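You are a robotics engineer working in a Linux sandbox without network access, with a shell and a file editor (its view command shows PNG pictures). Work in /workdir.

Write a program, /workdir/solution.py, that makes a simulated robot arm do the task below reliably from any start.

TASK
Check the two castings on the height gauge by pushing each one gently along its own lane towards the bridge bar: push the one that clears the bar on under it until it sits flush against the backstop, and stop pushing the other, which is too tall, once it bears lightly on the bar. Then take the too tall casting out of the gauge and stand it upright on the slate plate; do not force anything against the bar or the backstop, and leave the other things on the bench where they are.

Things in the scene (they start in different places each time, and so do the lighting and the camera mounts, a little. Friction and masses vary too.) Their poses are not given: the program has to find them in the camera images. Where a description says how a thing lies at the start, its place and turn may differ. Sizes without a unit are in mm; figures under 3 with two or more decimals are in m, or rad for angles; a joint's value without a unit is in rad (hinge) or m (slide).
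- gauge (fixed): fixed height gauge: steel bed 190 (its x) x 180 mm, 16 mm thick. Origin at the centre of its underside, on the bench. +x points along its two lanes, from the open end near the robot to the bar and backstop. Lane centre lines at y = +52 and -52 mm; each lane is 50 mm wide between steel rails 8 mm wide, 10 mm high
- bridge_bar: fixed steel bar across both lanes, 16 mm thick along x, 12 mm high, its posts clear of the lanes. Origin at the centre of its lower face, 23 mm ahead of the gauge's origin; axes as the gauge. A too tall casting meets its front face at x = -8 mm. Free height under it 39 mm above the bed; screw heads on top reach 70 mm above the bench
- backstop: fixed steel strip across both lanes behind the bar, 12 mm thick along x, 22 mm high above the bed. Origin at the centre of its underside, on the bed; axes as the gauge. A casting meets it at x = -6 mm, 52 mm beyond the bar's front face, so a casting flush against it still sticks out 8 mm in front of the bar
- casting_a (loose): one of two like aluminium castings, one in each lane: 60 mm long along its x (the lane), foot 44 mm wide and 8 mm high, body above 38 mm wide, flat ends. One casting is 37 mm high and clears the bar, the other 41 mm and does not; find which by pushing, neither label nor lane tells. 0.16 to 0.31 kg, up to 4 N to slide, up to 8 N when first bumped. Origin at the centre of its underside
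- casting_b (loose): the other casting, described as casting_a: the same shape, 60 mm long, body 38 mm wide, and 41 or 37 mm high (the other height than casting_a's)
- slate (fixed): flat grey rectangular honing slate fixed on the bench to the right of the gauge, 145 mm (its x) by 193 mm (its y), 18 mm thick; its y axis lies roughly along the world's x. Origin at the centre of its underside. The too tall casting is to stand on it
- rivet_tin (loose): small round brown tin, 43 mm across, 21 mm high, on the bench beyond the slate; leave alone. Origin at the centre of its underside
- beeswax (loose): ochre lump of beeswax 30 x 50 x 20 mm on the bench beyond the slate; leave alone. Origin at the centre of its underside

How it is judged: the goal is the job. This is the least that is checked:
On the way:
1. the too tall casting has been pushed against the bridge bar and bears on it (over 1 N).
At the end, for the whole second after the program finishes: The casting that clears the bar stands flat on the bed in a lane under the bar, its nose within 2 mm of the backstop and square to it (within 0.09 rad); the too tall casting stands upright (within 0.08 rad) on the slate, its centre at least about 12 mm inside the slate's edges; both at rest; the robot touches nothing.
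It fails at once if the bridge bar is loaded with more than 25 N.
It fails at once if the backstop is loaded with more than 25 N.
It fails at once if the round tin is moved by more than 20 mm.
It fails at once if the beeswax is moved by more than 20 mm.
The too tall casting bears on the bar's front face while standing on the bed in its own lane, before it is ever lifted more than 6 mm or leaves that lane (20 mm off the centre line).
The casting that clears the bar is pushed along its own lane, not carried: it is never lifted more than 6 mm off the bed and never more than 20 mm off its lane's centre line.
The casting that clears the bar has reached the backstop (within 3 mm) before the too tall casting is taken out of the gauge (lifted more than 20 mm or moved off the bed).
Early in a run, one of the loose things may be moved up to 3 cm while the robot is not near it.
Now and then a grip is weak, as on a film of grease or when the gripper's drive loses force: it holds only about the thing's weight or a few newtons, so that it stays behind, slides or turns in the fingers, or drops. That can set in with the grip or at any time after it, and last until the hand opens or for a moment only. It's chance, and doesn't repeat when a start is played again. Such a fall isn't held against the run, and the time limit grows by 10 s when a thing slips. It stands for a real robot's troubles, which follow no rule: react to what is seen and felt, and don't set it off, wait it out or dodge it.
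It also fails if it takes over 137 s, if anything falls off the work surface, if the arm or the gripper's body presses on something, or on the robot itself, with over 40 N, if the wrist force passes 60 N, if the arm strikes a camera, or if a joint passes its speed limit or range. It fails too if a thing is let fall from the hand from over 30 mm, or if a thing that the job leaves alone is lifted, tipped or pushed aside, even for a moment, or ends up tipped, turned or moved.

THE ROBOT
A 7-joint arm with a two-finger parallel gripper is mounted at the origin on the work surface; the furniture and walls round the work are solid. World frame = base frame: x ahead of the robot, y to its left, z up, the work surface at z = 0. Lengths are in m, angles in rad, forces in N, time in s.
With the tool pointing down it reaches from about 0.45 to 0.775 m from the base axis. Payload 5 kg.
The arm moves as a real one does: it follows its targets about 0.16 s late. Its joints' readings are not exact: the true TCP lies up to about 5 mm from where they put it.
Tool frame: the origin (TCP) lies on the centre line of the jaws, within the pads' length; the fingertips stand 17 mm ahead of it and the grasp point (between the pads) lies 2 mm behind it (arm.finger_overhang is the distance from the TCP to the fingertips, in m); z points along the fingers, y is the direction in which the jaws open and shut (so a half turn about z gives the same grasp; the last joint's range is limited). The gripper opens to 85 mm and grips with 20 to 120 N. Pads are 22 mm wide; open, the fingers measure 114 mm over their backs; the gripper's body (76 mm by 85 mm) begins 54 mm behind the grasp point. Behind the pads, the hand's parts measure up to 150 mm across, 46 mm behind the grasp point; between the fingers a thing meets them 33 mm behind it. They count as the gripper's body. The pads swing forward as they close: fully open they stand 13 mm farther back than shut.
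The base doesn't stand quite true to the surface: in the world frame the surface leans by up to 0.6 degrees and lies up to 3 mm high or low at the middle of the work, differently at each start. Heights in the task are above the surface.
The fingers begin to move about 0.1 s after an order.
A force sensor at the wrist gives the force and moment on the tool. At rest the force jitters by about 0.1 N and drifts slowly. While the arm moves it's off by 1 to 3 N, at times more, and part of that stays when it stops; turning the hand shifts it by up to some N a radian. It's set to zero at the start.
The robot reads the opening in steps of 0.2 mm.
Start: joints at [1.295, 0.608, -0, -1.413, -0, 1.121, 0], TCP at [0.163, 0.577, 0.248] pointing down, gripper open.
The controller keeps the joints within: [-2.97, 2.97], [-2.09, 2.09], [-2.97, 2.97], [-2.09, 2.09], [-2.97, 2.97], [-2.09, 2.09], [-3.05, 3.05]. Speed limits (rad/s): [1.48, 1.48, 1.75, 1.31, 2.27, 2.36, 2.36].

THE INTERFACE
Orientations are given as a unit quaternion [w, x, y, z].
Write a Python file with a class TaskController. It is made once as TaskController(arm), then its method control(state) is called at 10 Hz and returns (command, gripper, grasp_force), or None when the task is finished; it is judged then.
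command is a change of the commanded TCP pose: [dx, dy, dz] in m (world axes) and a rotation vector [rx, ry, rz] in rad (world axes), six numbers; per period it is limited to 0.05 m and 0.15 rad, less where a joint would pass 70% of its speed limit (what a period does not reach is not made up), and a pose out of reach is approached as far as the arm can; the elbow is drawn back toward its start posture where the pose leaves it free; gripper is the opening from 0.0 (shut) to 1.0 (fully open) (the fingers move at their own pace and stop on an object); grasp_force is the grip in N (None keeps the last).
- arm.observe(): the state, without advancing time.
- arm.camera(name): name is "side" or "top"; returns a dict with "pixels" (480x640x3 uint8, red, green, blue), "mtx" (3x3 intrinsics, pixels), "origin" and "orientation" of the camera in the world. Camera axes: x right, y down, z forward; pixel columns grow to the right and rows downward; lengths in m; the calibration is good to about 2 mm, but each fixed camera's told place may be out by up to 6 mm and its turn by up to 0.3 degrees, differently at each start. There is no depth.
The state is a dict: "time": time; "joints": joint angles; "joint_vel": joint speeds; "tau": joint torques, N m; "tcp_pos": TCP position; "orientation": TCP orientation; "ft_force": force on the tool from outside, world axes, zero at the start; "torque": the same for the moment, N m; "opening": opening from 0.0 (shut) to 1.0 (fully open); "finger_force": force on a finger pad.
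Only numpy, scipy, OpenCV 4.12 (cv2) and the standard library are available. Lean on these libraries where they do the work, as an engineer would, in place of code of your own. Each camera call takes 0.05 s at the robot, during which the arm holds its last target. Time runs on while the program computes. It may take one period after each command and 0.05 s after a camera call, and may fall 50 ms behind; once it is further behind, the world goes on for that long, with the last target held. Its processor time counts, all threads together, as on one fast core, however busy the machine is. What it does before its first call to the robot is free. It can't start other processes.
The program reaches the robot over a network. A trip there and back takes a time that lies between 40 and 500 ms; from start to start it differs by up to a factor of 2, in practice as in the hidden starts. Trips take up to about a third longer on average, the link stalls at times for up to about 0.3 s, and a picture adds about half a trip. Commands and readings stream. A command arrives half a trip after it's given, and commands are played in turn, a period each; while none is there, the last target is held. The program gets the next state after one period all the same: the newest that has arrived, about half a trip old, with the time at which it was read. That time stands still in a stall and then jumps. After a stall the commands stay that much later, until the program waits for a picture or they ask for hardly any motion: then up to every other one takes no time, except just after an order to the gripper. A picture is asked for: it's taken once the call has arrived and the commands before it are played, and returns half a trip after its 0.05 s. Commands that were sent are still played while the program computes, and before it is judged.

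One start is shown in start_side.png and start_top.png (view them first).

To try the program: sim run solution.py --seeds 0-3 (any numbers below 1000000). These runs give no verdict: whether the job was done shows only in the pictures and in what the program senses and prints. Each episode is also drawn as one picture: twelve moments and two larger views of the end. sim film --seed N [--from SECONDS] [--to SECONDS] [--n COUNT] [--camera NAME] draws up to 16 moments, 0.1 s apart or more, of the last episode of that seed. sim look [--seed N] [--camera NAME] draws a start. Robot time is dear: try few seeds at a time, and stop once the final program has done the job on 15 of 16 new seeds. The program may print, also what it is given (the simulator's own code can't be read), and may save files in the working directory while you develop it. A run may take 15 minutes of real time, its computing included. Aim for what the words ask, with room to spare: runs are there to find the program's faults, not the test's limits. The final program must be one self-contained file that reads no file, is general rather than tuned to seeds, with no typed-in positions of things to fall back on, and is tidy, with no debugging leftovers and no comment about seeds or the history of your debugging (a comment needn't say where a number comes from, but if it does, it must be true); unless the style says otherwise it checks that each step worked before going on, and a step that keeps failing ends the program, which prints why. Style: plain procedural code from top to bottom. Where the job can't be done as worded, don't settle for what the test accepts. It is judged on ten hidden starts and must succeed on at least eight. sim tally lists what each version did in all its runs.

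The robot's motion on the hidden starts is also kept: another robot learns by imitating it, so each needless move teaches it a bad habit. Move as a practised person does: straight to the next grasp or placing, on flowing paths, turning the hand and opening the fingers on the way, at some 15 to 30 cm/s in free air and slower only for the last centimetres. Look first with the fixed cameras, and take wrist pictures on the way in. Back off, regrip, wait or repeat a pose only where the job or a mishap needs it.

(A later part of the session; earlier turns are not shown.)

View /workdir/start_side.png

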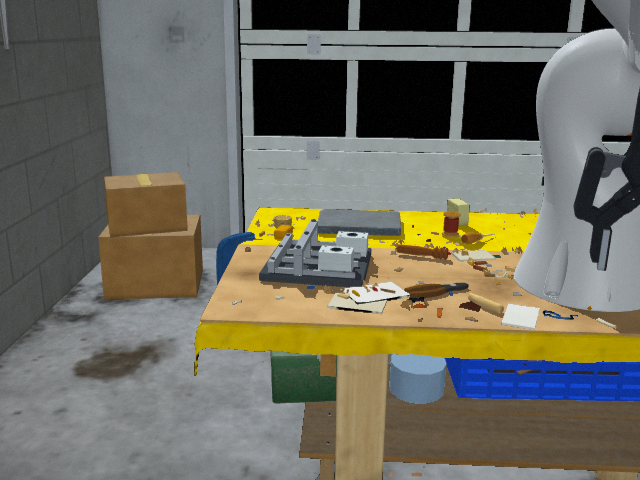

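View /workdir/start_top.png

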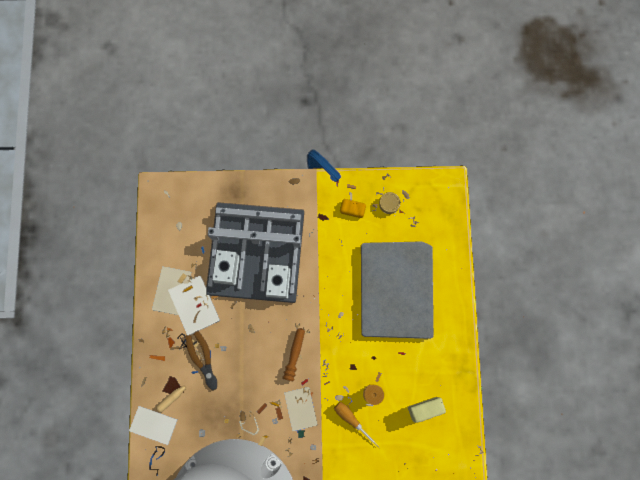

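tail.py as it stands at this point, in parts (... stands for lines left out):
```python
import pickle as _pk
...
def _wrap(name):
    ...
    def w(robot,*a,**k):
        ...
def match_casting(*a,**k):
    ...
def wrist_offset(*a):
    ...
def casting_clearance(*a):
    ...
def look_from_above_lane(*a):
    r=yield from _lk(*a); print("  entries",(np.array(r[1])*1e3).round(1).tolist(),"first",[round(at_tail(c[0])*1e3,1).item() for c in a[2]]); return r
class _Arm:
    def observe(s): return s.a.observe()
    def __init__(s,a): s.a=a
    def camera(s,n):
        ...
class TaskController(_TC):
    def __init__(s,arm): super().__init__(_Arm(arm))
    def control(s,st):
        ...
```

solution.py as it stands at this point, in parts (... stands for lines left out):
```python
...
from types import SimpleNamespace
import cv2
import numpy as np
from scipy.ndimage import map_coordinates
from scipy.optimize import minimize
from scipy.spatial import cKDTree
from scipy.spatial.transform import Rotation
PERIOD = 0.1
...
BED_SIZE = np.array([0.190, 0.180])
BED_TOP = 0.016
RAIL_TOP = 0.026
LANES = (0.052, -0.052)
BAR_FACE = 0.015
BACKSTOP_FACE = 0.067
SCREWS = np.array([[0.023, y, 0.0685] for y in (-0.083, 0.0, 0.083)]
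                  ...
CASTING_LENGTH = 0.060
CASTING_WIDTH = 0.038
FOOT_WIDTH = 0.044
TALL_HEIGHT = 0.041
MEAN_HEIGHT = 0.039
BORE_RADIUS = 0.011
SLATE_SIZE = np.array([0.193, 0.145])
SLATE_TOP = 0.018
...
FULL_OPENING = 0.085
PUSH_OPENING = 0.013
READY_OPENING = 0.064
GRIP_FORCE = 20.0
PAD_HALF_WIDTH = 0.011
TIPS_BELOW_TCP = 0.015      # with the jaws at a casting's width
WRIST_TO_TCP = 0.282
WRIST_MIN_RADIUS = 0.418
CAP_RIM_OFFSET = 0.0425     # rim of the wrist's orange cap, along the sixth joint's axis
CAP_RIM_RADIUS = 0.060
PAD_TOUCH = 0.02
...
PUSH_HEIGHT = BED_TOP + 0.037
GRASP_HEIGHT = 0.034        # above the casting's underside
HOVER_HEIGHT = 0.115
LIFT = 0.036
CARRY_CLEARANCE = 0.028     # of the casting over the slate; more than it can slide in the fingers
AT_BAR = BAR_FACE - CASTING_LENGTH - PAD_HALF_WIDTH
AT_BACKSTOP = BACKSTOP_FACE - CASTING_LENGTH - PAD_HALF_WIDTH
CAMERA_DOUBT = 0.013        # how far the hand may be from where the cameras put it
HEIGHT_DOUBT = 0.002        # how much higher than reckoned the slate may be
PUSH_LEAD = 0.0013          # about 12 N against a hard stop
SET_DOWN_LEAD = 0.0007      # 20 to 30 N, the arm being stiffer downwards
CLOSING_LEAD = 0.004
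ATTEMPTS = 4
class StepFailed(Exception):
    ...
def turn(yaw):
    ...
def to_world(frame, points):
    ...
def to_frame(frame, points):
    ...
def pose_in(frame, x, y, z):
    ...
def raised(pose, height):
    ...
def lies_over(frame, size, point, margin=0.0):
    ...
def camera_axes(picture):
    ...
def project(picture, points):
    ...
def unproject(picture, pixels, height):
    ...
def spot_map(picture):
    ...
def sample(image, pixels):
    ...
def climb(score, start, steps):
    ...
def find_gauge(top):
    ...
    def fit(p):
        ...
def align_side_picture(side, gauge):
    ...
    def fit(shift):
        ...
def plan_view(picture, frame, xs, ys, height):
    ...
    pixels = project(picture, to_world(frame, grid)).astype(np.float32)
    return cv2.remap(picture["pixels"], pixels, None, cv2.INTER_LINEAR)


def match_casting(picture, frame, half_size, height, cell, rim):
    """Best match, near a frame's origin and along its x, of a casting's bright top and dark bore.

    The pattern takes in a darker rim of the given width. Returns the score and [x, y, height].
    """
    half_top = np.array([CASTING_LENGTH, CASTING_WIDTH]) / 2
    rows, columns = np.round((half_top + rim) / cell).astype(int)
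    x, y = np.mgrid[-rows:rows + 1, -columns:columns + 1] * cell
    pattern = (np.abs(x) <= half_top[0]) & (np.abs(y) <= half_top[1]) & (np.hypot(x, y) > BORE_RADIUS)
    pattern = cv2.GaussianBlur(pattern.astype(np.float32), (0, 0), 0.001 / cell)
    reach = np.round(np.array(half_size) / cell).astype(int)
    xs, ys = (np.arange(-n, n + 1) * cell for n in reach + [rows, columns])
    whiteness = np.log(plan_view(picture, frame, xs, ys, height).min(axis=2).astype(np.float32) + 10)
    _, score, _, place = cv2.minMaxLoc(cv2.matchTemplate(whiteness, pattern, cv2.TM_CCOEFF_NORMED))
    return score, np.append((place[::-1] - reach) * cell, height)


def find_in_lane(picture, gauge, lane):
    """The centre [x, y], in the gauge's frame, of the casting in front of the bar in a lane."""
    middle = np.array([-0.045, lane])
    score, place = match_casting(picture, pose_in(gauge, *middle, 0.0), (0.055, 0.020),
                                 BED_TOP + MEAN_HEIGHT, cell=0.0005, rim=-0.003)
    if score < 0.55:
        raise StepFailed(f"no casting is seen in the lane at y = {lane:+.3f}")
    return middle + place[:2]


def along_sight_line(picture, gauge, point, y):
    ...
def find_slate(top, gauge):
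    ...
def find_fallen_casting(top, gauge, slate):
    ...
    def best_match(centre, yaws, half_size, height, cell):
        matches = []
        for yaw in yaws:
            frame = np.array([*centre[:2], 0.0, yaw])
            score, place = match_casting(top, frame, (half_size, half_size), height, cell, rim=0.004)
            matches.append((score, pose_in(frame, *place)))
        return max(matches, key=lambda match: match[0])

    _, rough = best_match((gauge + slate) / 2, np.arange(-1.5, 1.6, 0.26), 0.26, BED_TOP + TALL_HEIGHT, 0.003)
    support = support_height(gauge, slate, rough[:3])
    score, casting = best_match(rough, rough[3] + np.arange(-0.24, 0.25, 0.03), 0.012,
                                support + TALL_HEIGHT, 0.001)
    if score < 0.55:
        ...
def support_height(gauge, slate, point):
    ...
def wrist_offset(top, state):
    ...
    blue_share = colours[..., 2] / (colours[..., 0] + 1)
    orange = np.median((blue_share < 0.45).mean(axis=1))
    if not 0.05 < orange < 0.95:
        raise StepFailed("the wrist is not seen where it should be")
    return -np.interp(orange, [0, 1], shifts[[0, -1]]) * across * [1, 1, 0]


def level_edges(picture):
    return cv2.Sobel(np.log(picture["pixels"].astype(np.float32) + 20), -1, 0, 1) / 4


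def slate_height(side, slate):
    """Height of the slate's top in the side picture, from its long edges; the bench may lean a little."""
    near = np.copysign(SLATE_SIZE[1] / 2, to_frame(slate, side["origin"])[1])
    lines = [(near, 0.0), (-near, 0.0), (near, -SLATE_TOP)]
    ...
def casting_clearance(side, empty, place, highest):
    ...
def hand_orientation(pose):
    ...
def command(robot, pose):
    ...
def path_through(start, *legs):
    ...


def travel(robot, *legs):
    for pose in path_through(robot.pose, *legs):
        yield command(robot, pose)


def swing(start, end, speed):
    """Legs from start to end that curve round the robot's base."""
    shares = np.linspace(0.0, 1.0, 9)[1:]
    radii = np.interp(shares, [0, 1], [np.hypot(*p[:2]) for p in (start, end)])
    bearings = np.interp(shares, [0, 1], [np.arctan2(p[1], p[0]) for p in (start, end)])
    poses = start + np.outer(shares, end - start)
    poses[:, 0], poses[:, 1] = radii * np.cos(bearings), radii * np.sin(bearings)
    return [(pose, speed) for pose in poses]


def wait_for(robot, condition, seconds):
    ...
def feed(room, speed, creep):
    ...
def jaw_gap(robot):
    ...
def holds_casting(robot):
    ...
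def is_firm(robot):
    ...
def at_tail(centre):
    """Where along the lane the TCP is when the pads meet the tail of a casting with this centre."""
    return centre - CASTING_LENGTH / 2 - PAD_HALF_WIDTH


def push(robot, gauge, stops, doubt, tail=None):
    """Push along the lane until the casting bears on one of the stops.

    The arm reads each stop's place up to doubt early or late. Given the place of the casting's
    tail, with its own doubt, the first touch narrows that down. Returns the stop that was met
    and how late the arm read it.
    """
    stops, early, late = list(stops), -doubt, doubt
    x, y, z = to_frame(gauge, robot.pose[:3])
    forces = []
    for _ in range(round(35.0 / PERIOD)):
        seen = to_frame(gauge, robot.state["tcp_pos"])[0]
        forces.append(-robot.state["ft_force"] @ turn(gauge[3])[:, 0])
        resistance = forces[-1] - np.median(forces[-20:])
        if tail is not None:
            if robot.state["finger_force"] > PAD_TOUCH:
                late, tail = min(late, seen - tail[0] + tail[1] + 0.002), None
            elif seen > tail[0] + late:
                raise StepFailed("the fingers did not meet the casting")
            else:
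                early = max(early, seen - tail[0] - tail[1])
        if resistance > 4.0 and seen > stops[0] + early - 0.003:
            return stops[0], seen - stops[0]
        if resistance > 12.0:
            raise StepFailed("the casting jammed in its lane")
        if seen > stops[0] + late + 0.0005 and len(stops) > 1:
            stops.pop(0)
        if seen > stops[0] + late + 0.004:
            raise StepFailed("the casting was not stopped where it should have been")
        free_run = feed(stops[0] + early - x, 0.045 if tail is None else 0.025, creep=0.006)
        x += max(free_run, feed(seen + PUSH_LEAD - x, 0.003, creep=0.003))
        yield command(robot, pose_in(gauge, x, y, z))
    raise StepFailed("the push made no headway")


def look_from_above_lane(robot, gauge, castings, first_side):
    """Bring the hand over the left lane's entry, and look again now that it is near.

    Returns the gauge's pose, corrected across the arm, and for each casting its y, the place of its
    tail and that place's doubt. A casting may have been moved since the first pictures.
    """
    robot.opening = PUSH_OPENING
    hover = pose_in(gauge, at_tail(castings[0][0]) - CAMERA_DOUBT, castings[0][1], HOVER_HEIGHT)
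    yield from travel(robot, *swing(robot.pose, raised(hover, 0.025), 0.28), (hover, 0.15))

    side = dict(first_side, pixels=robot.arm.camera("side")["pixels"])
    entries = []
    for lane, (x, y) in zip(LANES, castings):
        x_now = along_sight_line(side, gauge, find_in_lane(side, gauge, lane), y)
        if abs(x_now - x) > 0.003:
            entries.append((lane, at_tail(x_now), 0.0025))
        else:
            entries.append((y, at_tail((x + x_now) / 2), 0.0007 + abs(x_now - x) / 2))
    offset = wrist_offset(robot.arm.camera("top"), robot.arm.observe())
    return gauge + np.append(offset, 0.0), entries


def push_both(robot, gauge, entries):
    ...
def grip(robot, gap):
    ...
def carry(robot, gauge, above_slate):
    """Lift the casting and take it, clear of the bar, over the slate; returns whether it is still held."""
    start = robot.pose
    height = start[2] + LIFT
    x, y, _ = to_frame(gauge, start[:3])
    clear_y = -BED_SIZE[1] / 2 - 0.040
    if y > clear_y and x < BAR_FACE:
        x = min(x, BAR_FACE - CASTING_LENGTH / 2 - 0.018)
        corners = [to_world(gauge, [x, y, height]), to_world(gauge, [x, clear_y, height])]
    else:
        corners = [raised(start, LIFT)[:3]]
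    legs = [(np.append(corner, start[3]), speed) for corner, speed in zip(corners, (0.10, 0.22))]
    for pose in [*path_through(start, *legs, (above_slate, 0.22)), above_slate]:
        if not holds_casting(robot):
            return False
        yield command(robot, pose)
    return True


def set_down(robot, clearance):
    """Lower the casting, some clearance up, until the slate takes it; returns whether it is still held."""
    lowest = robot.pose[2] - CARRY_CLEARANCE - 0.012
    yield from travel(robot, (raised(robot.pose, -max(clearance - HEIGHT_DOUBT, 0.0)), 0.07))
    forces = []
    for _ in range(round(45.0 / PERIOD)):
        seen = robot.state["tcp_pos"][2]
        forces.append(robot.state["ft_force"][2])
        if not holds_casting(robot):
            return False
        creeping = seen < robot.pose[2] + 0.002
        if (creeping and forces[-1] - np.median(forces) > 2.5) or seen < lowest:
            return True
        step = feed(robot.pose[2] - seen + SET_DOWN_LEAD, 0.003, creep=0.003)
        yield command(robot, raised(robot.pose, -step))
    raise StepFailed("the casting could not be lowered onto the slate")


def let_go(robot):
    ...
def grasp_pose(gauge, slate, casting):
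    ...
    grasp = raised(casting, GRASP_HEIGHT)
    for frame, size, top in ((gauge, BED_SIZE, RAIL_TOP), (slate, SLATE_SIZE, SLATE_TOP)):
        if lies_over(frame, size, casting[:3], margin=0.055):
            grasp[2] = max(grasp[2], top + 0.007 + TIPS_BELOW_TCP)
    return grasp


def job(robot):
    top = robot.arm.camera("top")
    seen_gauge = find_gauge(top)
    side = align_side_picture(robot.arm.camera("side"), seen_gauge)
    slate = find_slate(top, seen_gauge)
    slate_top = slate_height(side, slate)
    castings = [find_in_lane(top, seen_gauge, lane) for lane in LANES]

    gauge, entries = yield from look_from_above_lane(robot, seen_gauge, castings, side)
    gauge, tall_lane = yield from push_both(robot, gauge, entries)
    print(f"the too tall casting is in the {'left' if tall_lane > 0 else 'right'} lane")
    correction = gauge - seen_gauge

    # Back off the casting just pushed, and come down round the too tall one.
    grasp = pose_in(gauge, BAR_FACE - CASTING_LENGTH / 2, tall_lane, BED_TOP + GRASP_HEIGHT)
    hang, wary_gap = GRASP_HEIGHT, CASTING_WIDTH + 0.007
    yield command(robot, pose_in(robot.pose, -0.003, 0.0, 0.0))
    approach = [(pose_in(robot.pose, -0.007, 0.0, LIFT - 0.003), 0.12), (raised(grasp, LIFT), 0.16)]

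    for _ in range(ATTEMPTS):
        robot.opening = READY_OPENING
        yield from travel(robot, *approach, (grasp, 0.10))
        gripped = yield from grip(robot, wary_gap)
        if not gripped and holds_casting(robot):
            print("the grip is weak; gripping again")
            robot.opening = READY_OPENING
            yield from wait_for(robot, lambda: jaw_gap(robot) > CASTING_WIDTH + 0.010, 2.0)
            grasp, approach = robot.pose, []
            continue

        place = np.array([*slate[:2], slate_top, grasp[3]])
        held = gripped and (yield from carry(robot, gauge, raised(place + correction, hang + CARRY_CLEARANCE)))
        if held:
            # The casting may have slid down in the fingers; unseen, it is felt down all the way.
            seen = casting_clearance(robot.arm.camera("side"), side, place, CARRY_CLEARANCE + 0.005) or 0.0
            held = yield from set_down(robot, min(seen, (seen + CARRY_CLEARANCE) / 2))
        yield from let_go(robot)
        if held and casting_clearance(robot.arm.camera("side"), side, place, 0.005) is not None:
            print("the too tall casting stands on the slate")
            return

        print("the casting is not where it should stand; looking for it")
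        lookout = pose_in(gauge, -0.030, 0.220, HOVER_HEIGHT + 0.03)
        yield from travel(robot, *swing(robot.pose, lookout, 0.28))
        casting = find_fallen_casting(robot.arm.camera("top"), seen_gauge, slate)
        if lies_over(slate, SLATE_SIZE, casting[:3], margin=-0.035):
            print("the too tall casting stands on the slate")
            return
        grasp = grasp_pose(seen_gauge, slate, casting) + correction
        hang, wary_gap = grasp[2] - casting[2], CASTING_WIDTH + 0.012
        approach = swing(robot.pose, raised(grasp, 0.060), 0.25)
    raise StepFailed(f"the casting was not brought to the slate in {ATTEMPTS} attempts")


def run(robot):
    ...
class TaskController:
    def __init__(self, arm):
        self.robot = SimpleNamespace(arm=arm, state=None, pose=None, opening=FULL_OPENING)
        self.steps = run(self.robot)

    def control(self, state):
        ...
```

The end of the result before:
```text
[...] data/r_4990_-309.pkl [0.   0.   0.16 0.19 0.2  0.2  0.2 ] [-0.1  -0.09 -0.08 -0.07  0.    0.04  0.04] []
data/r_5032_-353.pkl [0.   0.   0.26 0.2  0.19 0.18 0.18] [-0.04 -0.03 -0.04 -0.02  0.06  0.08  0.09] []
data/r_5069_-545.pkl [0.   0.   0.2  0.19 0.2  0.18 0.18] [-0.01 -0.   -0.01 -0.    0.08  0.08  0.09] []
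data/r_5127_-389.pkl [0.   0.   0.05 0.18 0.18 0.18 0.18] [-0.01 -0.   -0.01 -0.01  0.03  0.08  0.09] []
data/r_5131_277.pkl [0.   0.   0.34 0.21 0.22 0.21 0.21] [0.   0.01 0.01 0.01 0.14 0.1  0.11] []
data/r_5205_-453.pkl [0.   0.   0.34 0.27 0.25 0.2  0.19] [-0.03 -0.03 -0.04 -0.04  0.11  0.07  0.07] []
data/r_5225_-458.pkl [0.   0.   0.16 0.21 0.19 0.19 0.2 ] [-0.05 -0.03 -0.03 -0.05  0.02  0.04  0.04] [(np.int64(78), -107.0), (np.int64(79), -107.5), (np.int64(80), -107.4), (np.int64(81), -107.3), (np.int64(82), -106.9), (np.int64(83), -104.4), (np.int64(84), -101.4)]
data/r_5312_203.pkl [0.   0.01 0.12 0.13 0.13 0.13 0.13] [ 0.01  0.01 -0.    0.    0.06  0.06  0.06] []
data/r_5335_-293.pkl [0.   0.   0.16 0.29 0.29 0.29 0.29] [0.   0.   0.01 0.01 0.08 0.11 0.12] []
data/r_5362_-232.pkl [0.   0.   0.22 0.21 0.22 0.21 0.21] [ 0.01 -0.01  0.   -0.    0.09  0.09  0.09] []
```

```bash
cd /workdir; python3 - <<'E'
s=open("solution.py").read()
def rep(a,b):
    global s
    assert s.count(a)==1,a
    s=s.replace(a,b)
def between(a,b,new):
    global s
    i=s.index(a); j=s.index(b,i); s=s[:i]+new+s[j:]
rep("astype(np.float32) + 10)\n    _, score","astype(np.float32) + 20)\n    _, score")
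rep("""    if score < 0.55:
        raise StepFailed("the fallen""","""    behind_bar = lies_over(gauge, BED_SIZE, casting[:3]) and to_frame(gauge, casting[:3])[0] > BAR_FACE
    if score < 0.55 or behind_bar:
        raise StepFailed("the fallen""")
rep("tail[1] + 0.002), None","tail[1] + 0.001), None")
rep('''def swing(''','''def haul(robot, poses):
    """Follow poses with the casting in the hand; returns False as soon as it is lost."""
    for pose in poses:
        if not holds_casting(robot):
            return False
        yield command(robot, pose)
    return True


def swing(''')
rep('''    for pose in [*path_through(start, *legs, (above_slate, 0.22)), above_slate]:
        if not holds_casting(robot):
            return False
        yield command(robot, pose)
    return True
''','''    return (yield from haul(robot, [*path_through(start, *legs, (above_slate, 0.22)), above_slate]))
''')
between("def set_down","    forces = []\n    for _ in range(round(45",'''def set_down(robot, empty, place):
    """Lower the casting until the slate takes its weight; returns whether it is still held."""
    # The casting may have slid down in the fingers; if it is not seen, it is felt down all the way.
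    clearance = casting_clearance(robot.arm.camera("side"), empty, place, CARRY_CLEARANCE + 0.005) or 0.0
    clearance = min(clearance, (clearance + CARRY_CLEARANCE) / 2)
    robot.state = robot.arm.observe()
    lowest = robot.pose[2] - CARRY_CLEARANCE - 0.012
    just_above = raised(robot.pose, -max(clearance - HEIGHT_DOUBT, 0.0))
    yield from haul(robot, path_through(robot.pose, (just_above, 0.07)))

''')
between("def job(","def run(",'''def bring_to_slate(robot, scene, gauge, tall_lane):
    """Take the too tall casting from the bar to the slate, fetching it again if it is lost."""
    correction = gauge - scene.gauge
    grasp = pose_in(gauge, BAR_FACE - CASTING_LENGTH / 2, tall_lane, BED_TOP + GRASP_HEIGHT)
    hang, wary_gap = GRASP_HEIGHT, CASTING_WIDTH + 0.007

    # Back off the casting just pushed before rising and opening the fingers.
    yield command(robot, pose_in(robot.pose, -0.003, 0.0, 0.0))
    approach = [(pose_in(robot.pose, -0.007, 0.0, LIFT - 0.003), 0.12), (raised(grasp, LIFT), 0.16)]

    for _ in range(ATTEMPTS):
        robot.opening = READY_OPENING
        yield from travel(robot, *approach, (grasp, 0.10))
        gripped = yield from grip(robot, wary_gap)
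        if not gripped and holds_casting(robot):
            print("the grip is weak; gripping again")
            robot.opening = READY_OPENING
            yield from wait_for(robot, lambda: jaw_gap(robot) > CASTING_WIDTH + 0.010, 2.0)
            grasp, approach = robot.pose, []
            continue

        place = np.array([*scene.slate[:2], scene.slate_top, grasp[3]])
        above_slate = raised(place + correction, hang + CARRY_CLEARANCE)
        carried = gripped and (yield from carry(robot, gauge, above_slate))
        placed = carried and (yield from set_down(robot, scene.side, place))
        yield from let_go(robot)
        if placed and casting_clearance(robot.arm.camera("side"), scene.side, place, 0.005) is not None:
            return

        print("the casting is not where it should stand; looking for it")
        out_of_view = pose_in(gauge, -0.030, 0.220, HOVER_HEIGHT + 0.03)
        yield from travel(robot, *swing(robot.pose, out_of_view, 0.28))
        casting = find_fallen_casting(robot.arm.camera("top"), scene.gauge, scene.slate)
        if lies_over(scene.slate, SLATE_SIZE, casting[:3], margin=-0.035):
            return
        grasp = grasp_pose(scene.gauge, scene.slate, casting) + correction
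        hang, wary_gap = grasp[2] - casting[2], CASTING_WIDTH + 0.012
        approach = swing(robot.pose, raised(grasp, 0.060), 0.25)
    raise StepFailed(f"the casting was not brought to the slate in {ATTEMPTS} attempts")


''')
between("def run(","class TaskController",'''def job(robot):
    """The whole job; if a step fails, say why and take the load off whatever the fingers touch."""
    heading = Rotation.from_quat(robot.state["orientation"], scalar_first=True).apply([1.0, 0.0, 0.0])
    robot.pose = np.append(robot.state["tcp_pos"], np.arctan2(heading[1], heading[0]))
    try:
        scene = survey(robot.arm)
        gauge, entries = yield from look_from_above_lane(robot, scene)
        gauge, tall_lane = yield from push_both(robot, gauge, entries)
        print(f"the too tall casting is in the {'left' if tall_lane > 0 else 'right'} lane")
        yield from bring_to_slate(robot, scene, gauge, tall_lane)
        print("the too tall casting stands on the slate")
    except StepFailed as reason:
        print(f"stopped: {reason}")
        yield from travel(robot, (pose_in(robot.pose, -0.010, 0.0, 0.005), 0.05))


''')
rep("self.steps = run(","self.steps = job(")
rep("def look_from_above_lane(robot, gauge, castings, first_side):",'''def survey(arm):
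    """Where the fixed cameras put the things, and the aligned side picture, before the arm moves."""
    top = arm.camera("top")
    gauge = find_gauge(top)
    slate = find_slate(top, gauge)
    side = align_side_picture(arm.camera("side"), gauge)
    return SimpleNamespace(gauge=gauge, slate=slate, side=side, slate_top=slate_height(side, slate),
                           castings=[find_in_lane(top, gauge, lane) for lane in LANES])


def look_from_above_lane(robot, scene):''')
rep('''first pictures.
    """
''','''first pictures.
    """
    gauge, castings = scene.gauge, scene.castings
''')
rep("dict(first_side,","dict(scene.side,")
rep("""    The pattern takes in a darker rim of the given width. Returns the score and [x, y, height].""","""    The pattern takes in a darker rim of the given width; a negative rim leaves out the top's edges.
    Returns the score and [x, y, height].""")
rep("""    The arm reads each stop's place up to doubt early or late. Given the place of the casting's
    tail, with its own doubt, the first touch narrows that down. Returns the stop that was met
    and how late the arm read it.""","""    Each stop may come up to doubt earlier or later than reckoned, and that stretch is crept through.
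    Given tail, the place of the casting's tail and that place's doubt, the first touch narrows the
    stretch. Returns the stop that was met and how much later it came.""")
rep("def level_edges(picture):\n",'def level_edges(picture):\n    """Relative change of each colour down the picture."""\n')
open("solution.py","w").write(s)
E
sed -i 's/for c in a\[2\]/for c in a[1].castings/' tail.py; cat solution.py; awk 'length>110' solution.py; python3 -m pyflakes solution.py 2>&1 | head
```

```text
"""Check two castings on the height gauge and stand the too tall one on the slate.

The cameras place things to about a centimetre; touch does the rest. The arm is stiff and its
readings come late, so wherever a contact is possible the command may run only a little ahead of
the last position reported, which bounds the force whatever the delay.

A pose is [x, y, z, yaw] of the TCP. Steps that move the arm are generators that yield one command
a period. Lengths are in m, angles in rad, forces in N.
"""
from types import SimpleNamespace

import cv2
import numpy as np
from scipy.ndimage import map_coordinates
from scipy.optimize import minimize
from scipy.spatial import cKDTree
from scipy.spatial.transform import Rotation

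PERIOD = 0.1

# The things, with the gauge's parts in the gauge's frame.
BED_SIZE = np.array([0.190, 0.180])
BED_TOP = 0.016
RAIL_TOP = 0.026
LANES = (0.052, -0.052)
BAR_FACE = 0.015
BACKSTOP_FACE = 0.067
SCREWS = np.array([[0.023, y, 0.0685] for y in (-0.083, 0.0, 0.083)]
                  + [[0.073, y, 0.0385] for y in (-0.070, 0.0, 0.070)])
CASTING_LENGTH = 0.060
CASTING_WIDTH = 0.038
FOOT_WIDTH = 0.044
TALL_HEIGHT = 0.041
MEAN_HEIGHT = 0.039
BORE_RADIUS = 0.011
SLATE_SIZE = np.array([0.193, 0.145])
SLATE_TOP = 0.018

# The hand.
FULL_OPENING = 0.085
PUSH_OPENING = 0.013
READY_OPENING = 0.064
GRIP_FORCE = 20.0
PAD_HALF_WIDTH = 0.011
TIPS_BELOW_TCP = 0.015      # with the jaws at a casting's width
WRIST_TO_TCP = 0.282
WRIST_MIN_RADIUS = 0.418
CAP_RIM_OFFSET = 0.0425     # rim of the wrist's orange cap, along the sixth joint's axis
CAP_RIM_RADIUS = 0.060
PAD_TOUCH = 0.02

# Heights of the TCP, and where along a lane it is when the pushed casting is stopped.
PUSH_HEIGHT = BED_TOP + 0.037
GRASP_HEIGHT = 0.034        # above the casting's underside
HOVER_HEIGHT = 0.115
LIFT = 0.036
CARRY_CLEARANCE = 0.028     # of the casting over the slate; more than it can slide in the fingers
AT_BAR = BAR_FACE - CASTING_LENGTH - PAD_HALF_WIDTH
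AT_BACKSTOP = BACKSTOP_FACE - CASTING_LENGTH - PAD_HALF_WIDTH

CAMERA_DOUBT = 0.013        # how far the hand may be from where the cameras put it
HEIGHT_DOUBT = 0.002        # how much higher than reckoned the slate may be
PUSH_LEAD = 0.0013          # about 12 N against a hard stop
SET_DOWN_LEAD = 0.0007      # 20 to 30 N, the arm being stiffer downwards
CLOSING_LEAD = 0.004
ATTEMPTS = 4


class StepFailed(Exception):
    """A step did not work and the job cannot go on."""


# ---------------------------------------------------------------- geometry

def turn(yaw):
    return Rotation.from_euler("z", yaw).as_matrix()


def to_world(frame, points):
    return frame[:3] + np.asarray(points) @ turn(frame[3]).T


def to_frame(frame, points):
    return (np.asarray(points) - frame[:3]) @ turn(frame[3])


def pose_in(frame, x, y, z):
    return np.append(to_world(frame, [x, y, z]), frame[3])


def raised(pose, height):
    return pose + [0.0, 0.0, height, 0.0]


def lies_over(frame, size, point, margin=0.0):
    return bool(np.all(np.abs(to_frame(frame, point)[:2]) < size / 2 + margin))


def camera_axes(picture):
    return Rotation.from_quat(picture["orientation"], scalar_first=True).as_matrix()


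def project(picture, points):
    rays = (points - picture["origin"]) @ camera_axes(picture) @ picture["mtx"].T
    return rays[..., :2] / rays[..., 2:]


def unproject(picture, pixels, height):
    rays = np.insert(pixels, 2, 1, axis=-1) @ np.linalg.inv(picture["mtx"]).T @ camera_axes(picture).T
    return picture["origin"] + rays * (height - picture["origin"][2]) / rays[..., 2:]


# ---------------------------------------------------------------- vision

def spot_map(picture):
    """How much each pixel looks like the middle of a small dark spot."""
    grey = cv2.cvtColor(picture["pixels"], cv2.COLOR_RGB2GRAY).astype(np.float32)
    smooth = cv2.GaussianBlur(np.log(grey + 10), (0, 0), 1.2)
    xx, yy, xy = (cv2.Sobel(smooth, -1, *order) for order in ((2, 0), (0, 2), (1, 1)))
    return (xx + yy) / 2 - np.hypot((xx - yy) / 2, xy)


def sample(image, pixels):
    return map_coordinates(image, [pixels[..., 1], pixels[..., 0]], order=3, prefilter=False)


def climb(score, start, steps):
    """The local maximum of score near start."""
    simplex = np.vstack([start, start + np.diag(steps)])
    options = {"initial_simplex": simplex, "xatol": min(steps) / 30, "fatol": 1.0}
    return minimize(lambda p: -score(p), start, method="Nelder-Mead", options=options).x


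def find_gauge(top):
    """The gauge's pose, from the pattern of screw heads on its bar and backstop."""
    spots = spot_map(top)
    peaks = (spots == cv2.dilate(spots, np.ones((5, 5)))) & (spots > 0.08)
    pixels = np.argwhere(peaks)[:, ::-1].astype(float)
    points = unproject(top, pixels, SCREWS[0, 2])
    span = SCREWS[2, 1] - SCREWS[0, 1]
    ends = points[cKDTree(points).query_pairs(span + 0.006, output_type="ndarray")]
    across = ends[:, 0] - ends[:, 1]
    across *= np.sign(across[:, 1:2])
    yaws = np.arctan2(-across[:, 0], across[:, 1])
    could_be_bar = (np.linalg.norm(across, axis=1) > span - 0.006) & (np.abs(yaws) < 0.8)
    if not could_be_bar.any():
        raise StepFailed("the gauge is not in the top picture")
    middles, yaws = ends[could_be_bar].mean(axis=1), yaws[could_be_bar]
    screws = middles[:, None] + (SCREWS - SCREWS[1]) @ turn(yaws).swapaxes(1, 2)
    misses = np.minimum(cKDTree(pixels).query(project(top, screws))[0], 4.0).sum(axis=1)
    best = misses.argmin()
    if misses[best] > 8.0:
        raise StepFailed("the gauge is not in the top picture")
    x, y, _ = middles[best] - turn(yaws[best]) @ SCREWS[1]

    def fit(p):
        return np.sqrt(sample(spots, project(top, to_world(np.insert(p, 2, 0), SCREWS))).clip(0)).sum()

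    return np.insert(climb(fit, np.array([x, y, yaws[best]]), [0.001, 0.001, 0.01]), 2, 0)


def align_side_picture(side, gauge):
    """The side picture with its calibration shifted so that the gauge's screws fall into place."""
    spots = spot_map(side)
    screws = project(side, to_world(gauge, SCREWS))

    def fit(shift):
        return np.sqrt(sample(spots, screws + shift[..., None, :]).clip(0)).sum(axis=-1)

    shifts = np.mgrid[-13:14, -13:14].reshape(2, -1).T.astype(float)
    mtx = side["mtx"].copy()
    mtx[:2, 2] += climb(fit, shifts[fit(shifts).argmax()], [0.5, 0.5])
    return dict(side, mtx=mtx)


def plan_view(picture, frame, xs, ys, height):
    """The picture resampled on a level grid in a frame, with xs down the rows."""
    grid = np.stack(np.meshgrid(xs, ys, [height], indexing="ij"), axis=-1)[:, :, 0]
    pixels = project(picture, to_world(frame, grid)).astype(np.float32)
    return cv2.remap(picture["pixels"], pixels, None, cv2.INTER_LINEAR)


def match_casting(picture, frame, half_size, height, cell, rim):
    """Best match, near a frame's origin and along its x, of a casting's bright top and dark bore.

    The pattern takes in a darker rim of the given width; a negative rim leaves out the top's edges.
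    Returns the score and [x, y, height].
    """
    half_top = np.array([CASTING_LENGTH, CASTING_WIDTH]) / 2
    rows, columns = np.round((half_top + rim) / cell).astype(int)
    x, y = np.mgrid[-rows:rows + 1, -columns:columns + 1] * cell
    pattern = (np.abs(x) <= half_top[0]) & (np.abs(y) <= half_top[1]) & (np.hypot(x, y) > BORE_RADIUS)
    pattern = cv2.GaussianBlur(pattern.astype(np.float32), (0, 0), 0.001 / cell)
    reach = np.round(np.array(half_size) / cell).astype(int)
    xs, ys = (np.arange(-n, n + 1) * cell for n in reach + [rows, columns])
    whiteness = np.log(plan_view(picture, frame, xs, ys, height).min(axis=2).astype(np.float32) + 20)
    _, score, _, place = cv2.minMaxLoc(cv2.matchTemplate(whiteness, pattern, cv2.TM_CCOEFF_NORMED))
    return score, np.append((place[::-1] - reach) * cell, height)


def find_in_lane(picture, gauge, lane):
    """The centre [x, y], in the gauge's frame, of the casting in front of the bar in a lane."""
    middle = np.array([-0.045, lane])
    score, place = match_casting(picture, pose_in(gauge, *middle, 0.0), (0.055, 0.020),
                                 BED_TOP + MEAN_HEIGHT, cell=0.0005, rim=-0.003)
    if score < 0.55:
        raise StepFailed(f"no casting is seen in the lane at y = {lane:+.3f}")
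    return middle + place[:2]


def along_sight_line(picture, gauge, point, y):
    """The x at which the camera's line of sight through point reaches y, all in the gauge's frame."""
    sight = point - to_frame(gauge, picture["origin"])[:2]
    return point[0] + (y - point[1]) * sight[0] / sight[1]


def find_slate(top, gauge):
    """The slate's pose, x along its long side: the grey patch of its size to the gauge's right."""
    cell = 0.002
    xs, ys = np.arange(-0.35, 0.25, cell), np.arange(-0.55, -0.05, cell)
    frame = np.append(gauge[:3], 0.0)
    hsv = cv2.cvtColor(plan_view(top, frame, xs, ys, SLATE_TOP), cv2.COLOR_RGB2HSV)
    grey = cv2.morphologyEx((hsv[..., 1] < 70).astype(np.uint8), cv2.MORPH_OPEN, np.ones((25, 25)))
    for outline in cv2.findContours(grey, cv2.RETR_LIST, cv2.CHAIN_APPROX_SIMPLE)[0]:
        corners = cv2.boxPoints(cv2.minAreaRect(outline))[:, ::-1] * cell + [xs[0], ys[0]]
        long, short = sorted(np.diff(corners[:3], axis=0), key=np.linalg.norm, reverse=True)
        if np.allclose(np.linalg.norm([long, short], axis=1), SLATE_SIZE, atol=0.02):
            return np.append(to_world(frame, [*corners.mean(axis=0), 0.0]), np.arctan2(long[1], long[0]))
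    raise StepFailed("the slate is not in the top picture")


def find_fallen_casting(top, gauge, slate):
    """The pose of a casting standing anywhere between the gauge and the slate."""
    def best_match(centre, yaws, half_size, height, cell):
        matches = []
        for yaw in yaws:
            frame = np.array([*centre[:2], 0.0, yaw])
            score, place = match_casting(top, frame, (half_size, half_size), height, cell, rim=0.004)
            matches.append((score, pose_in(frame, *place)))
        return max(matches, key=lambda match: match[0])

    _, rough = best_match((gauge + slate) / 2, np.arange(-1.5, 1.6, 0.26), 0.26, BED_TOP + TALL_HEIGHT, 0.003)
    support = support_height(gauge, slate, rough[:3])
    score, casting = best_match(rough, rough[3] + np.arange(-0.24, 0.25, 0.03), 0.012,
                                support + TALL_HEIGHT, 0.001)
    behind_bar = lies_over(gauge, BED_SIZE, casting[:3]) and to_frame(gauge, casting[:3])[0] > BAR_FACE
    if score < 0.55 or behind_bar:
        raise StepFailed("the fallen casting is not seen standing; it may lie on its side")
    return raised(casting, -TALL_HEIGHT)


def support_height(gauge, slate, point):
    if lies_over(gauge, BED_SIZE, point):
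        return BED_TOP
    return SLATE_TOP if lies_over(slate, SLATE_SIZE, point) else 0.0


def wrist_offset(top, state):
    """What to add to a place seen from above to get the arm's reading of it, across the arm.

    Compares the rim of the wrist's orange cap in the picture with where the joints put it.
    """
    hand = Rotation.from_quat(state["orientation"], scalar_first=True)
    ahead, across, down = (hand * Rotation.from_euler("z", -state["joints"][6])).as_matrix().T
    angles = np.linspace(0.3, 0.7, 9)[:, None]
    rim = (state["tcp_pos"] - WRIST_TO_TCP * down + CAP_RIM_OFFSET * across
           + CAP_RIM_RADIUS * (np.sin(angles) * ahead - np.cos(angles) * down))
    shifts = np.linspace(-0.02, 0.02, 161)
    pixels = project(top, rim[:, None] + shifts[:, None] * across).astype(np.float32)
    colours = cv2.remap(top["pixels"], pixels, None, cv2.INTER_LINEAR).astype(float)
    blue_share = colours[..., 2] / (colours[..., 0] + 1)
    orange = np.median((blue_share < 0.45).mean(axis=1))
    if not 0.05 < orange < 0.95:
        raise StepFailed("the wrist is not seen where it should be")
    return -np.interp(orange, [0, 1], shifts[[0, -1]]) * across * [1, 1, 0]


def level_edges(picture):
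    """Relative change of each colour down the picture."""
    return cv2.Sobel(np.log(picture["pixels"].astype(np.float32) + 20), -1, 0, 1) / 4


def slate_height(side, slate):
    """Height of the slate's top in the side picture, from its long edges; the bench may lean a little."""
    near = np.copysign(SLATE_SIZE[1] / 2, to_frame(slate, side["origin"])[1])
    lines = [(near, 0.0), (-near, 0.0), (near, -SLATE_TOP)]
    outline = np.array([[x, y, z] for y, z in lines for x in np.linspace(-0.06, 0.06, 40)])
    heights = SLATE_TOP + np.linspace(-0.007, 0.007, 57)
    pixels = project(side, to_world(slate, outline + np.outer(heights, [0, 0, 1])[:, None]))
    return heights[sample(np.abs(level_edges(side)).mean(axis=2), pixels).mean(axis=1).argmax()]


def casting_clearance(side, empty, place, highest):
    """How far the casting's lowest edge is above place in the side picture, or None if it is not seen.

    The casting's outline is looked for up to the highest clearance, level or turned in the fingers.
    An earlier, aligned picture of the empty place gives the calibration and tells which edges are
    background. Only the casting's two ends are used, as the fingers may hide its middle.
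    """
    now, before = level_edges(side), level_edges(empty)
    edges = np.minimum(np.abs(now), np.abs(now - before)).mean(axis=2)
    edges /= edges + 0.15
    lines = [(CASTING_WIDTH / 2, TALL_HEIGHT), (-CASTING_WIDTH / 2, TALL_HEIGHT), (FOOT_WIDTH / 2, 0.0)]
    ends = np.outer([-1, 1], np.linspace(0.019, 0.027, 5)).ravel()
    outline = np.array([[x, y, z] for y, z in lines for x in ends])
    pivot = np.array([0.0, 0.0, TALL_HEIGHT - 0.010])
    heights = np.arange(-0.004, highest, 0.0005)
    shifts = np.array([[x, 0.0, z] for x in np.linspace(-0.006, 0.006, 7) for z in heights])
    fits = []
    for pitch in np.linspace(-0.4, 0.4, 9):
        turned = Rotation.from_euler("y", pitch).apply(outline - pivot) + pivot
        pixels = project(empty, to_world(place, turned + shifts[:, None]))
        scores = sample(edges, pixels).mean(axis=1) - 0.1 * abs(pitch)
        fits.append((scores.max(), shifts[scores.argmax(), 2] + turned[:, 2].min()))
    score, height = max(fits)
    return height if score > 0.33 else None


# ---------------------------------------------------------------- motion

def hand_orientation(pose):
    """Fingers down, the wrist leaning outwards just enough where the pose is too near the base."""
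    outwards = max(np.cos(pose[3] - np.arctan2(pose[1], pose[0])), 0.7)
    lean = np.arcsin(max(WRIST_MIN_RADIUS - np.hypot(*pose[:2]), 0.0) / (WRIST_TO_TCP * outwards))
    return Rotation.from_euler("ZYX", [pose[3], lean, np.pi])


def command(robot, pose):
    """One period's command, taking the target to pose."""
    shift = pose[:3] - robot.pose[:3]
    twist = (hand_orientation(pose) * hand_orientation(robot.pose).inv()).as_rotvec()
    robot.pose = pose
    return np.append(shift, twist), robot.opening / FULL_OPENING, GRIP_FORCE


def path_through(start, *legs):
    """Poses, a period apart, along legs of (pose, speed), with corners and ends smoothed."""
    poses = np.array([start] + [pose for pose, _ in legs])
    moves = np.diff(poses, axis=0)
    durations = np.linalg.norm(moves[:, :3], axis=1) / [speed for _, speed in legs]
    times = np.append(0.0, np.cumsum(np.maximum(durations, np.abs(moves[:, 3]) / 0.8)))
    ticks = np.arange(-2, np.ceil(times[-1] / PERIOD) + 4) * PERIOD
    weights = np.array([1, 2, 2, 1]) / 6
    return np.column_stack([np.convolve(np.interp(ticks, times, axis), weights, "valid") for axis in poses.T])


def travel(robot, *legs):
    for pose in path_through(robot.pose, *legs):
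        yield command(robot, pose)


def haul(robot, poses):
    """Follow poses with the casting in the hand; returns False as soon as it is lost."""
    for pose in poses:
        if not holds_casting(robot):
            return False
        yield command(robot, pose)
    return True


def swing(start, end, speed):
    """Legs from start to end that curve round the robot's base."""
    shares = np.linspace(0.0, 1.0, 9)[1:]
    radii = np.interp(shares, [0, 1], [np.hypot(*p[:2]) for p in (start, end)])
    bearings = np.interp(shares, [0, 1], [np.arctan2(p[1], p[0]) for p in (start, end)])
    poses = start + np.outer(shares, end - start)
    poses[:, 0], poses[:, 1] = radii * np.cos(bearings), radii * np.sin(bearings)
    return [(pose, speed) for pose in poses]


def wait_for(robot, condition, seconds):
    """Hold still until condition() is true; returns whether it came true in time."""
    for _ in range(round(seconds / PERIOD)):
        if condition():
            return True
        yield command(robot, robot.pose)
    return condition()


def feed(room, speed, creep):
    """The next step towards a limit: at speed while it is far, easing to creep, never past it."""
    return float(np.clip(min(room, max(0.5 * room, creep * PERIOD)), 0.0, speed * PERIOD))


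def jaw_gap(robot):
    return robot.state["opening"] * FULL_OPENING


def holds_casting(robot):
    return jaw_gap(robot) > CASTING_WIDTH - 0.008


def is_firm(robot):
    return robot.state["finger_force"] > 0.6 * GRIP_FORCE


# ---------------------------------------------------------------- steps of the job

def at_tail(centre):
    """Where along the lane the TCP is when the pads meet the tail of a casting with this centre."""
    return centre - CASTING_LENGTH / 2 - PAD_HALF_WIDTH


def push(robot, gauge, stops, doubt, tail=None):
    """Push along the lane until the casting bears on one of the stops.

    Each stop may come up to doubt earlier or later than reckoned, and that stretch is crept through.
    Given tail, the place of the casting's tail and that place's doubt, the first touch narrows the
    stretch. Returns the stop that was met and how much later it came.
    """
    stops, early, late = list(stops), -doubt, doubt
    x, y, z = to_frame(gauge, robot.pose[:3])
    forces = []
    for _ in range(round(35.0 / PERIOD)):
        seen = to_frame(gauge, robot.state["tcp_pos"])[0]
        forces.append(-robot.state["ft_force"] @ turn(gauge[3])[:, 0])
        resistance = forces[-1] - np.median(forces[-20:])
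        if tail is not None:
            if robot.state["finger_force"] > PAD_TOUCH:
                late, tail = min(late, seen - tail[0] + tail[1] + 0.001), None
            elif seen > tail[0] + late:
                raise StepFailed("the fingers did not meet the casting")
            else:
                early = max(early, seen - tail[0] - tail[1])
        if resistance > 4.0 and seen > stops[0] + early - 0.003:
            return stops[0], seen - stops[0]
        if resistance > 12.0:
            raise StepFailed("the casting jammed in its lane")
        if seen > stops[0] + late + 0.0005 and len(stops) > 1:
            stops.pop(0)
        if seen > stops[0] + late + 0.004:
            raise StepFailed("the casting was not stopped where it should have been")
        free_run = feed(stops[0] + early - x, 0.045 if tail is None else 0.025, creep=0.006)
        x += max(free_run, feed(seen + PUSH_LEAD - x, 0.003, creep=0.003))
        yield command(robot, pose_in(gauge, x, y, z))
    raise StepFailed("the push made no headway")


def survey(arm):
    """Where the fixed cameras put the things, and the aligned side picture, before the arm moves."""
    top = arm.camera("top")
    gauge = find_gauge(top)
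    slate = find_slate(top, gauge)
    side = align_side_picture(arm.camera("side"), gauge)
    return SimpleNamespace(gauge=gauge, slate=slate, side=side, slate_top=slate_height(side, slate),
                           castings=[find_in_lane(top, gauge, lane) for lane in LANES])


def look_from_above_lane(robot, scene):
    """Bring the hand over the left lane's entry, and look again now that it is near.

    Returns the gauge's pose, corrected across the arm, and for each casting its y, the place of its
    tail and that place's doubt. A casting may have been moved since the first pictures.
    """
    gauge, castings = scene.gauge, scene.castings
    robot.opening = PUSH_OPENING
    hover = pose_in(gauge, at_tail(castings[0][0]) - CAMERA_DOUBT, castings[0][1], HOVER_HEIGHT)
    yield from travel(robot, *swing(robot.pose, raised(hover, 0.025), 0.28), (hover, 0.15))

    side = dict(scene.side, pixels=robot.arm.camera("side")["pixels"])
    entries = []
    for lane, (x, y) in zip(LANES, castings):
        x_now = along_sight_line(side, gauge, find_in_lane(side, gauge, lane), y)
        if abs(x_now - x) > 0.003:
            entries.append((lane, at_tail(x_now), 0.0025))
        else:
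            entries.append((y, at_tail((x + x_now) / 2), 0.0007 + abs(x_now - x) / 2))
    offset = wrist_offset(robot.arm.camera("top"), robot.arm.observe())
    return gauge + np.append(offset, 0.0), entries


def push_both(robot, gauge, entries):
    """Push both castings as far as they go.

    Returns the gauge's pose, corrected by touch, and the lane of the too tall casting.
    """
    (left_y, left_tail, tail_doubt), (right_y, right_tail, _) = entries
    outwards = np.append(robot.pose[:2], [0.0, 0.0])
    outwards /= outwards[:3] @ turn(gauge[3])[:, 0]

    entry = left_tail - CAMERA_DOUBT - 0.002
    yield from travel(robot, (pose_in(gauge, entry, left_y, HOVER_HEIGHT - 0.02), 0.15),
                      (pose_in(gauge, entry, left_y, PUSH_HEIGHT), 0.12))
    stop, error = yield from push(robot, gauge, [AT_BAR, AT_BACKSTOP], CAMERA_DOUBT + 0.002,
                                  tail=(left_tail, tail_doubt))
    left_is_tall = stop == AT_BAR
    # The wrist's picture fixed the gauge across the arm, so what error is left lies along it.
    gauge = gauge + error * outwards

    entry = right_tail - 0.007
    yield from travel(robot, (pose_in(robot.pose, -0.006, 0.0, 0.0), 0.05),
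                      (pose_in(gauge, entry - 0.003, 0.015, PUSH_HEIGHT + 0.008), 0.16),
                      (pose_in(gauge, entry, right_y, PUSH_HEIGHT), 0.16))
    yield from push(robot, gauge, [AT_BACKSTOP if left_is_tall else AT_BAR], 0.0015)
    return gauge, LANES[0] if left_is_tall else LANES[1]


def grip(robot, gap):
    """Close on the casting; returns whether it is held firmly.

    From the given gap on the jaws close warily, and if one pad touches first the hand centres itself
    on the casting, which would otherwise be forced against a rail.
    """
    ahead, jaw_axis, _ = turn(robot.pose[3]).T
    robot.opening = gap
    moments = []
    for _ in range(round(8.0 / PERIOD)):
        moments.append(robot.state["torque"] @ ahead)
        if robot.state["finger_force"] > PAD_TOUCH or jaw_gap(robot) < CASTING_WIDTH + 0.005:
            break
        robot.opening = min(robot.opening, jaw_gap(robot) - CLOSING_LEAD)
        yield command(robot, robot.pose)

    off_centre = (jaw_gap(robot) - CASTING_WIDTH) / 2
    if robot.state["finger_force"] > PAD_TOUCH and off_centre > 0.001:
        side = np.sign(moments[-1] - np.median(moments[-5:]))
        yield from travel(robot, (robot.pose + np.append(side * off_centre * jaw_axis, 0.0), 0.05))
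    robot.opening = 0.0
    yield from wait_for(robot, lambda: jaw_gap(robot) < CASTING_WIDTH + 0.0005 and is_firm(robot), 1.8)
    return holds_casting(robot) and is_firm(robot)


def carry(robot, gauge, above_slate):
    """Lift the casting and take it, clear of the bar, over the slate; returns whether it is still held."""
    start = robot.pose
    height = start[2] + LIFT
    x, y, _ = to_frame(gauge, start[:3])
    clear_y = -BED_SIZE[1] / 2 - 0.040
    if y > clear_y and x < BAR_FACE:
        x = min(x, BAR_FACE - CASTING_LENGTH / 2 - 0.018)
        corners = [to_world(gauge, [x, y, height]), to_world(gauge, [x, clear_y, height])]
    else:
        corners = [raised(start, LIFT)[:3]]
    legs = [(np.append(corner, start[3]), speed) for corner, speed in zip(corners, (0.10, 0.22))]
    return (yield from haul(robot, [*path_through(start, *legs, (above_slate, 0.22)), above_slate]))


def set_down(robot, empty, place):
    """Lower the casting until the slate takes its weight; returns whether it is still held."""
    # The casting may have slid down in the fingers; if it is not seen, it is felt down all the way.
    clearance = casting_clearance(robot.arm.camera("side"), empty, place, CARRY_CLEARANCE + 0.005) or 0.0
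    clearance = min(clearance, (clearance + CARRY_CLEARANCE) / 2)
    robot.state = robot.arm.observe()
    lowest = robot.pose[2] - CARRY_CLEARANCE - 0.012
    just_above = raised(robot.pose, -max(clearance - HEIGHT_DOUBT, 0.0))
    yield from haul(robot, path_through(robot.pose, (just_above, 0.07)))

    forces = []
    for _ in range(round(45.0 / PERIOD)):
        seen = robot.state["tcp_pos"][2]
        forces.append(robot.state["ft_force"][2])
        if not holds_casting(robot):
            return False
        creeping = seen < robot.pose[2] + 0.002
        if (creeping and forces[-1] - np.median(forces) > 2.5) or seen < lowest:
            return True
        step = feed(robot.pose[2] - seen + SET_DOWN_LEAD, 0.003, creep=0.003)
        yield command(robot, raised(robot.pose, -step))
    raise StepFailed("the casting could not be lowered onto the slate")


def let_go(robot):
    """Open the hand, and rise clear of the casting."""
    robot.opening = READY_OPENING
    for _ in range(2):
        yield command(robot, raised(robot.pose, 0.0002))
    yield from travel(robot, (raised(robot.pose, 0.070), 0.15))


def grasp_pose(gauge, slate, casting):
    """The TCP's pose for gripping a fallen casting, with the fingertips above what lies beside it."""
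    grasp = raised(casting, GRASP_HEIGHT)
    for frame, size, top in ((gauge, BED_SIZE, RAIL_TOP), (slate, SLATE_SIZE, SLATE_TOP)):
        if lies_over(frame, size, casting[:3], margin=0.055):
            grasp[2] = max(grasp[2], top + 0.007 + TIPS_BELOW_TCP)
    return grasp


def bring_to_slate(robot, scene, gauge, tall_lane):
    """Take the too tall casting from the bar to the slate, fetching it again if it is lost."""
    correction = gauge - scene.gauge
    grasp = pose_in(gauge, BAR_FACE - CASTING_LENGTH / 2, tall_lane, BED_TOP + GRASP_HEIGHT)
    hang, wary_gap = GRASP_HEIGHT, CASTING_WIDTH + 0.007

    # Back off the casting just pushed before rising and opening the fingers.
    yield command(robot, pose_in(robot.pose, -0.003, 0.0, 0.0))
    approach = [(pose_in(robot.pose, -0.007, 0.0, LIFT - 0.003), 0.12), (raised(grasp, LIFT), 0.16)]

    for _ in range(ATTEMPTS):
        robot.opening = READY_OPENING
        yield from travel(robot, *approach, (grasp, 0.10))
        gripped = yield from grip(robot, wary_gap)
        if not gripped and holds_casting(robot):
            print("the grip is weak; gripping again")
            robot.opening = READY_OPENING
            yield from wait_for(robot, lambda: jaw_gap(robot) > CASTING_WIDTH + 0.010, 2.0)
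            grasp, approach = robot.pose, []
            continue

        place = np.array([*scene.slate[:2], scene.slate_top, grasp[3]])
        above_slate = raised(place + correction, hang + CARRY_CLEARANCE)
        carried = gripped and (yield from carry(robot, gauge, above_slate))
        placed = carried and (yield from set_down(robot, scene.side, place))
        yield from let_go(robot)
        if placed and casting_clearance(robot.arm.camera("side"), scene.side, place, 0.005) is not None:
            return

        print("the casting is not where it should stand; looking for it")
        out_of_view = pose_in(gauge, -0.030, 0.220, HOVER_HEIGHT + 0.03)
        yield from travel(robot, *swing(robot.pose, out_of_view, 0.28))
        casting = find_fallen_casting(robot.arm.camera("top"), scene.gauge, scene.slate)
        if lies_over(scene.slate, SLATE_SIZE, casting[:3], margin=-0.035):
            return
        grasp = grasp_pose(scene.gauge, scene.slate, casting) + correction
        hang, wary_gap = grasp[2] - casting[2], CASTING_WIDTH + 0.012
        approach = swing(robot.pose, raised(grasp, 0.060), 0.25)
    raise StepFailed(f"the casting was not brought to the slate in {ATTEMPTS} attempts")


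def job(robot):
    """The whole job; if a step fails, say why and take the load off whatever the fingers touch."""
    heading = Rotation.from_quat(robot.state["orientation"], scalar_first=True).apply([1.0, 0.0, 0.0])
    robot.pose = np.append(robot.state["tcp_pos"], np.arctan2(heading[1], heading[0]))
    try:
        scene = survey(robot.arm)
        gauge, entries = yield from look_from_above_lane(robot, scene)
        gauge, tall_lane = yield from push_both(robot, gauge, entries)
        print(f"the too tall casting is in the {'left' if tall_lane > 0 else 'right'} lane")
        yield from bring_to_slate(robot, scene, gauge, tall_lane)
        print("the too tall casting stands on the slate")
    except StepFailed as reason:
        print(f"stopped: {reason}")
        yield from travel(robot, (pose_in(robot.pose, -0.010, 0.0, 0.005), 0.05))


class TaskController:
    def __init__(self, arm):
        self.robot = SimpleNamespace(arm=arm, state=None, pose=None, opening=FULL_OPENING)
        self.steps = job(self.robot)

    def control(self, state):
        self.robot.state = state
        return next(self.steps, None)
```

```bash
cd /workdir; python3 - <<'E'
s=open("solution.py").read()
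def rep(a,b):
    global s
    assert s.count(a)==1,a
    s=s.replace(a,b)
def between(a,b,new):
    global s
    i=s.index(a); j=s.index(b,i); s=s[:i]+new+s[j:]
rep("""        seen = to_frame(gauge, robot.state["tcp_pos"])[0]
        forces""","""        seen, seen_y, seen_z = to_frame(gauge, robot.state["tcp_pos"])
        if np.hypot(seen_y - y, seen_z - z) > 0.005:    # a late reading from the way into the lane
            x += feed(stops[0] + early - x, 0.025, creep=0.006)
            yield command(robot, pose_in(gauge, x, y, z))
            continue
        forces""")
rep("""    robot.opening = gap
""","""    robot.opening = gap
    yield from wait_for(robot, lambda: np.linalg.norm(robot.state["tcp_pos"] - robot.pose[:3]) < 0.010, 2.0)
""")
between("def wait_for","def feed",'''def wait_for(robot, condition, seconds):
    """Hold still until condition() is true, for so many seconds at most."""
    for _ in range(round(seconds / PERIOD)):
        if condition():
            return
        yield command(robot, robot.pose)


''')
open("solution.py","w").write(s)
E
for v in "m1 0.025 -0.015" "m2 -0.025 0.02"; do set -- $v; { cat solution.py tail.py; cat <<E
_sv=survey
def survey(arm):
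    s=_sv(arm); s.castings[0][0]+=$2; s.castings[1][0]+=$3; return s
E
} > $1.py; done; sim run m1.py --seeds 15; sim run m2.py --seeds 16
```

```text
seed 15: ran (32.92 s)
  peaks (forces smoothed over 0.04 s; joint_speed as a share of its limit): {'wrist_N': 18.3, 'joint_speed': 0.35}
  printed:
      wrist [-0.4 -7.3  0. ]
      entries [[52.0, -84.7, 2.5], [-52.0, -87.2, 2.5]] first [-59.0, -102.0]
      push 5.3-15.8 -> [-4.  -0.6] [ 514.    47.3   53.  -169.2]
      push 17.3-20.1 -> [-56.   -0.4] [ 444.8  -46.6   53.  -169.2]
    the too tall casting is in the right lane
      grip 21.5-23.5 -> True [ 484.7  -51.8   50.  -169.2]
      carry 23.5-25.7 -> True [ 424.9 -331.6   78.5 -169.2]
      underside 27.8
      set_down 25.7-30.0 -> True [ 424.9 -331.6   49.1 -169.2]
      let_go 30.0-31.0 -> None [ 424.9 -331.6  119.5 -169.2]
      underside 0.5
    the too tall casting stands on the slate
       r_5091_28 [0.95, 0.96, 0.86, 0.92] 
       peak |F| xyz: {'start': [12.6, 1.5, 11.1], 'push': [4.1, 1.8, 3.0], 'grip': [0.7, 0.6, 1.1], 'carry': [1.2, 2.5, 6.2], 'set_down': [0.7, 2.0, 3.3], 'let_go': [3.3, 0.9, 19.1]}
seed 15 drawn, picture: /workdir/pics/film_31_15.png
1 run
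seed 16: ran (27.42 s)
  peaks (forces smoothed over 0.04 s; joint_speed as a share of its limit): {'wrist_N': 26.1, 'joint_speed': 0.33}
  printed:
      wrist [-0.3 -1.1  0. ]
      entries [[52.0, -81.8, 2.5], [-52.0, -99.8, 2.5]] first [-107.5, -80.5]
      push 5.6-10.2 -> [-56.    0.4] [424.1  -6.3  53.  -73.6]
      push 11.5-15.6 -> [-4.  -0.7] [ 467.6 -113.8   53.   -73.6]
    the too tall casting is in the left lane
      grip 17.3-19.4 -> True [463.9  -7.7  50.  -73.6]
      carry 19.4-21.8 -> True [ 381.9 -334.2   79.2  -73.6]
      underside 27.0
      set_down 21.8-24.5 -> True [ 381.9 -334.2   52.8  -73.6]
      let_go 24.5-25.5 -> None [ 381.9 -334.2  123.2  -73.6]
      underside 2.0
    the too tall casting stands on the slate
       r_4748_-611 [0.95, 0.94, 0.8, 0.89] 
       peak |F| xyz: {'start': [13.6, 1.6, 13.1], 'push': [5.0, 1.1, 3.1], 'grip': [1.2, 1.1, 0.8], 'carry': [1.8, 2.0, 9.0], 'set_down': [1.0, 0.7, 2.6], 'let_go': [5.3, 3.0, 25.8]}
seed 16 drawn, picture: /workdir/pics/film_32_16.png
1 run
```

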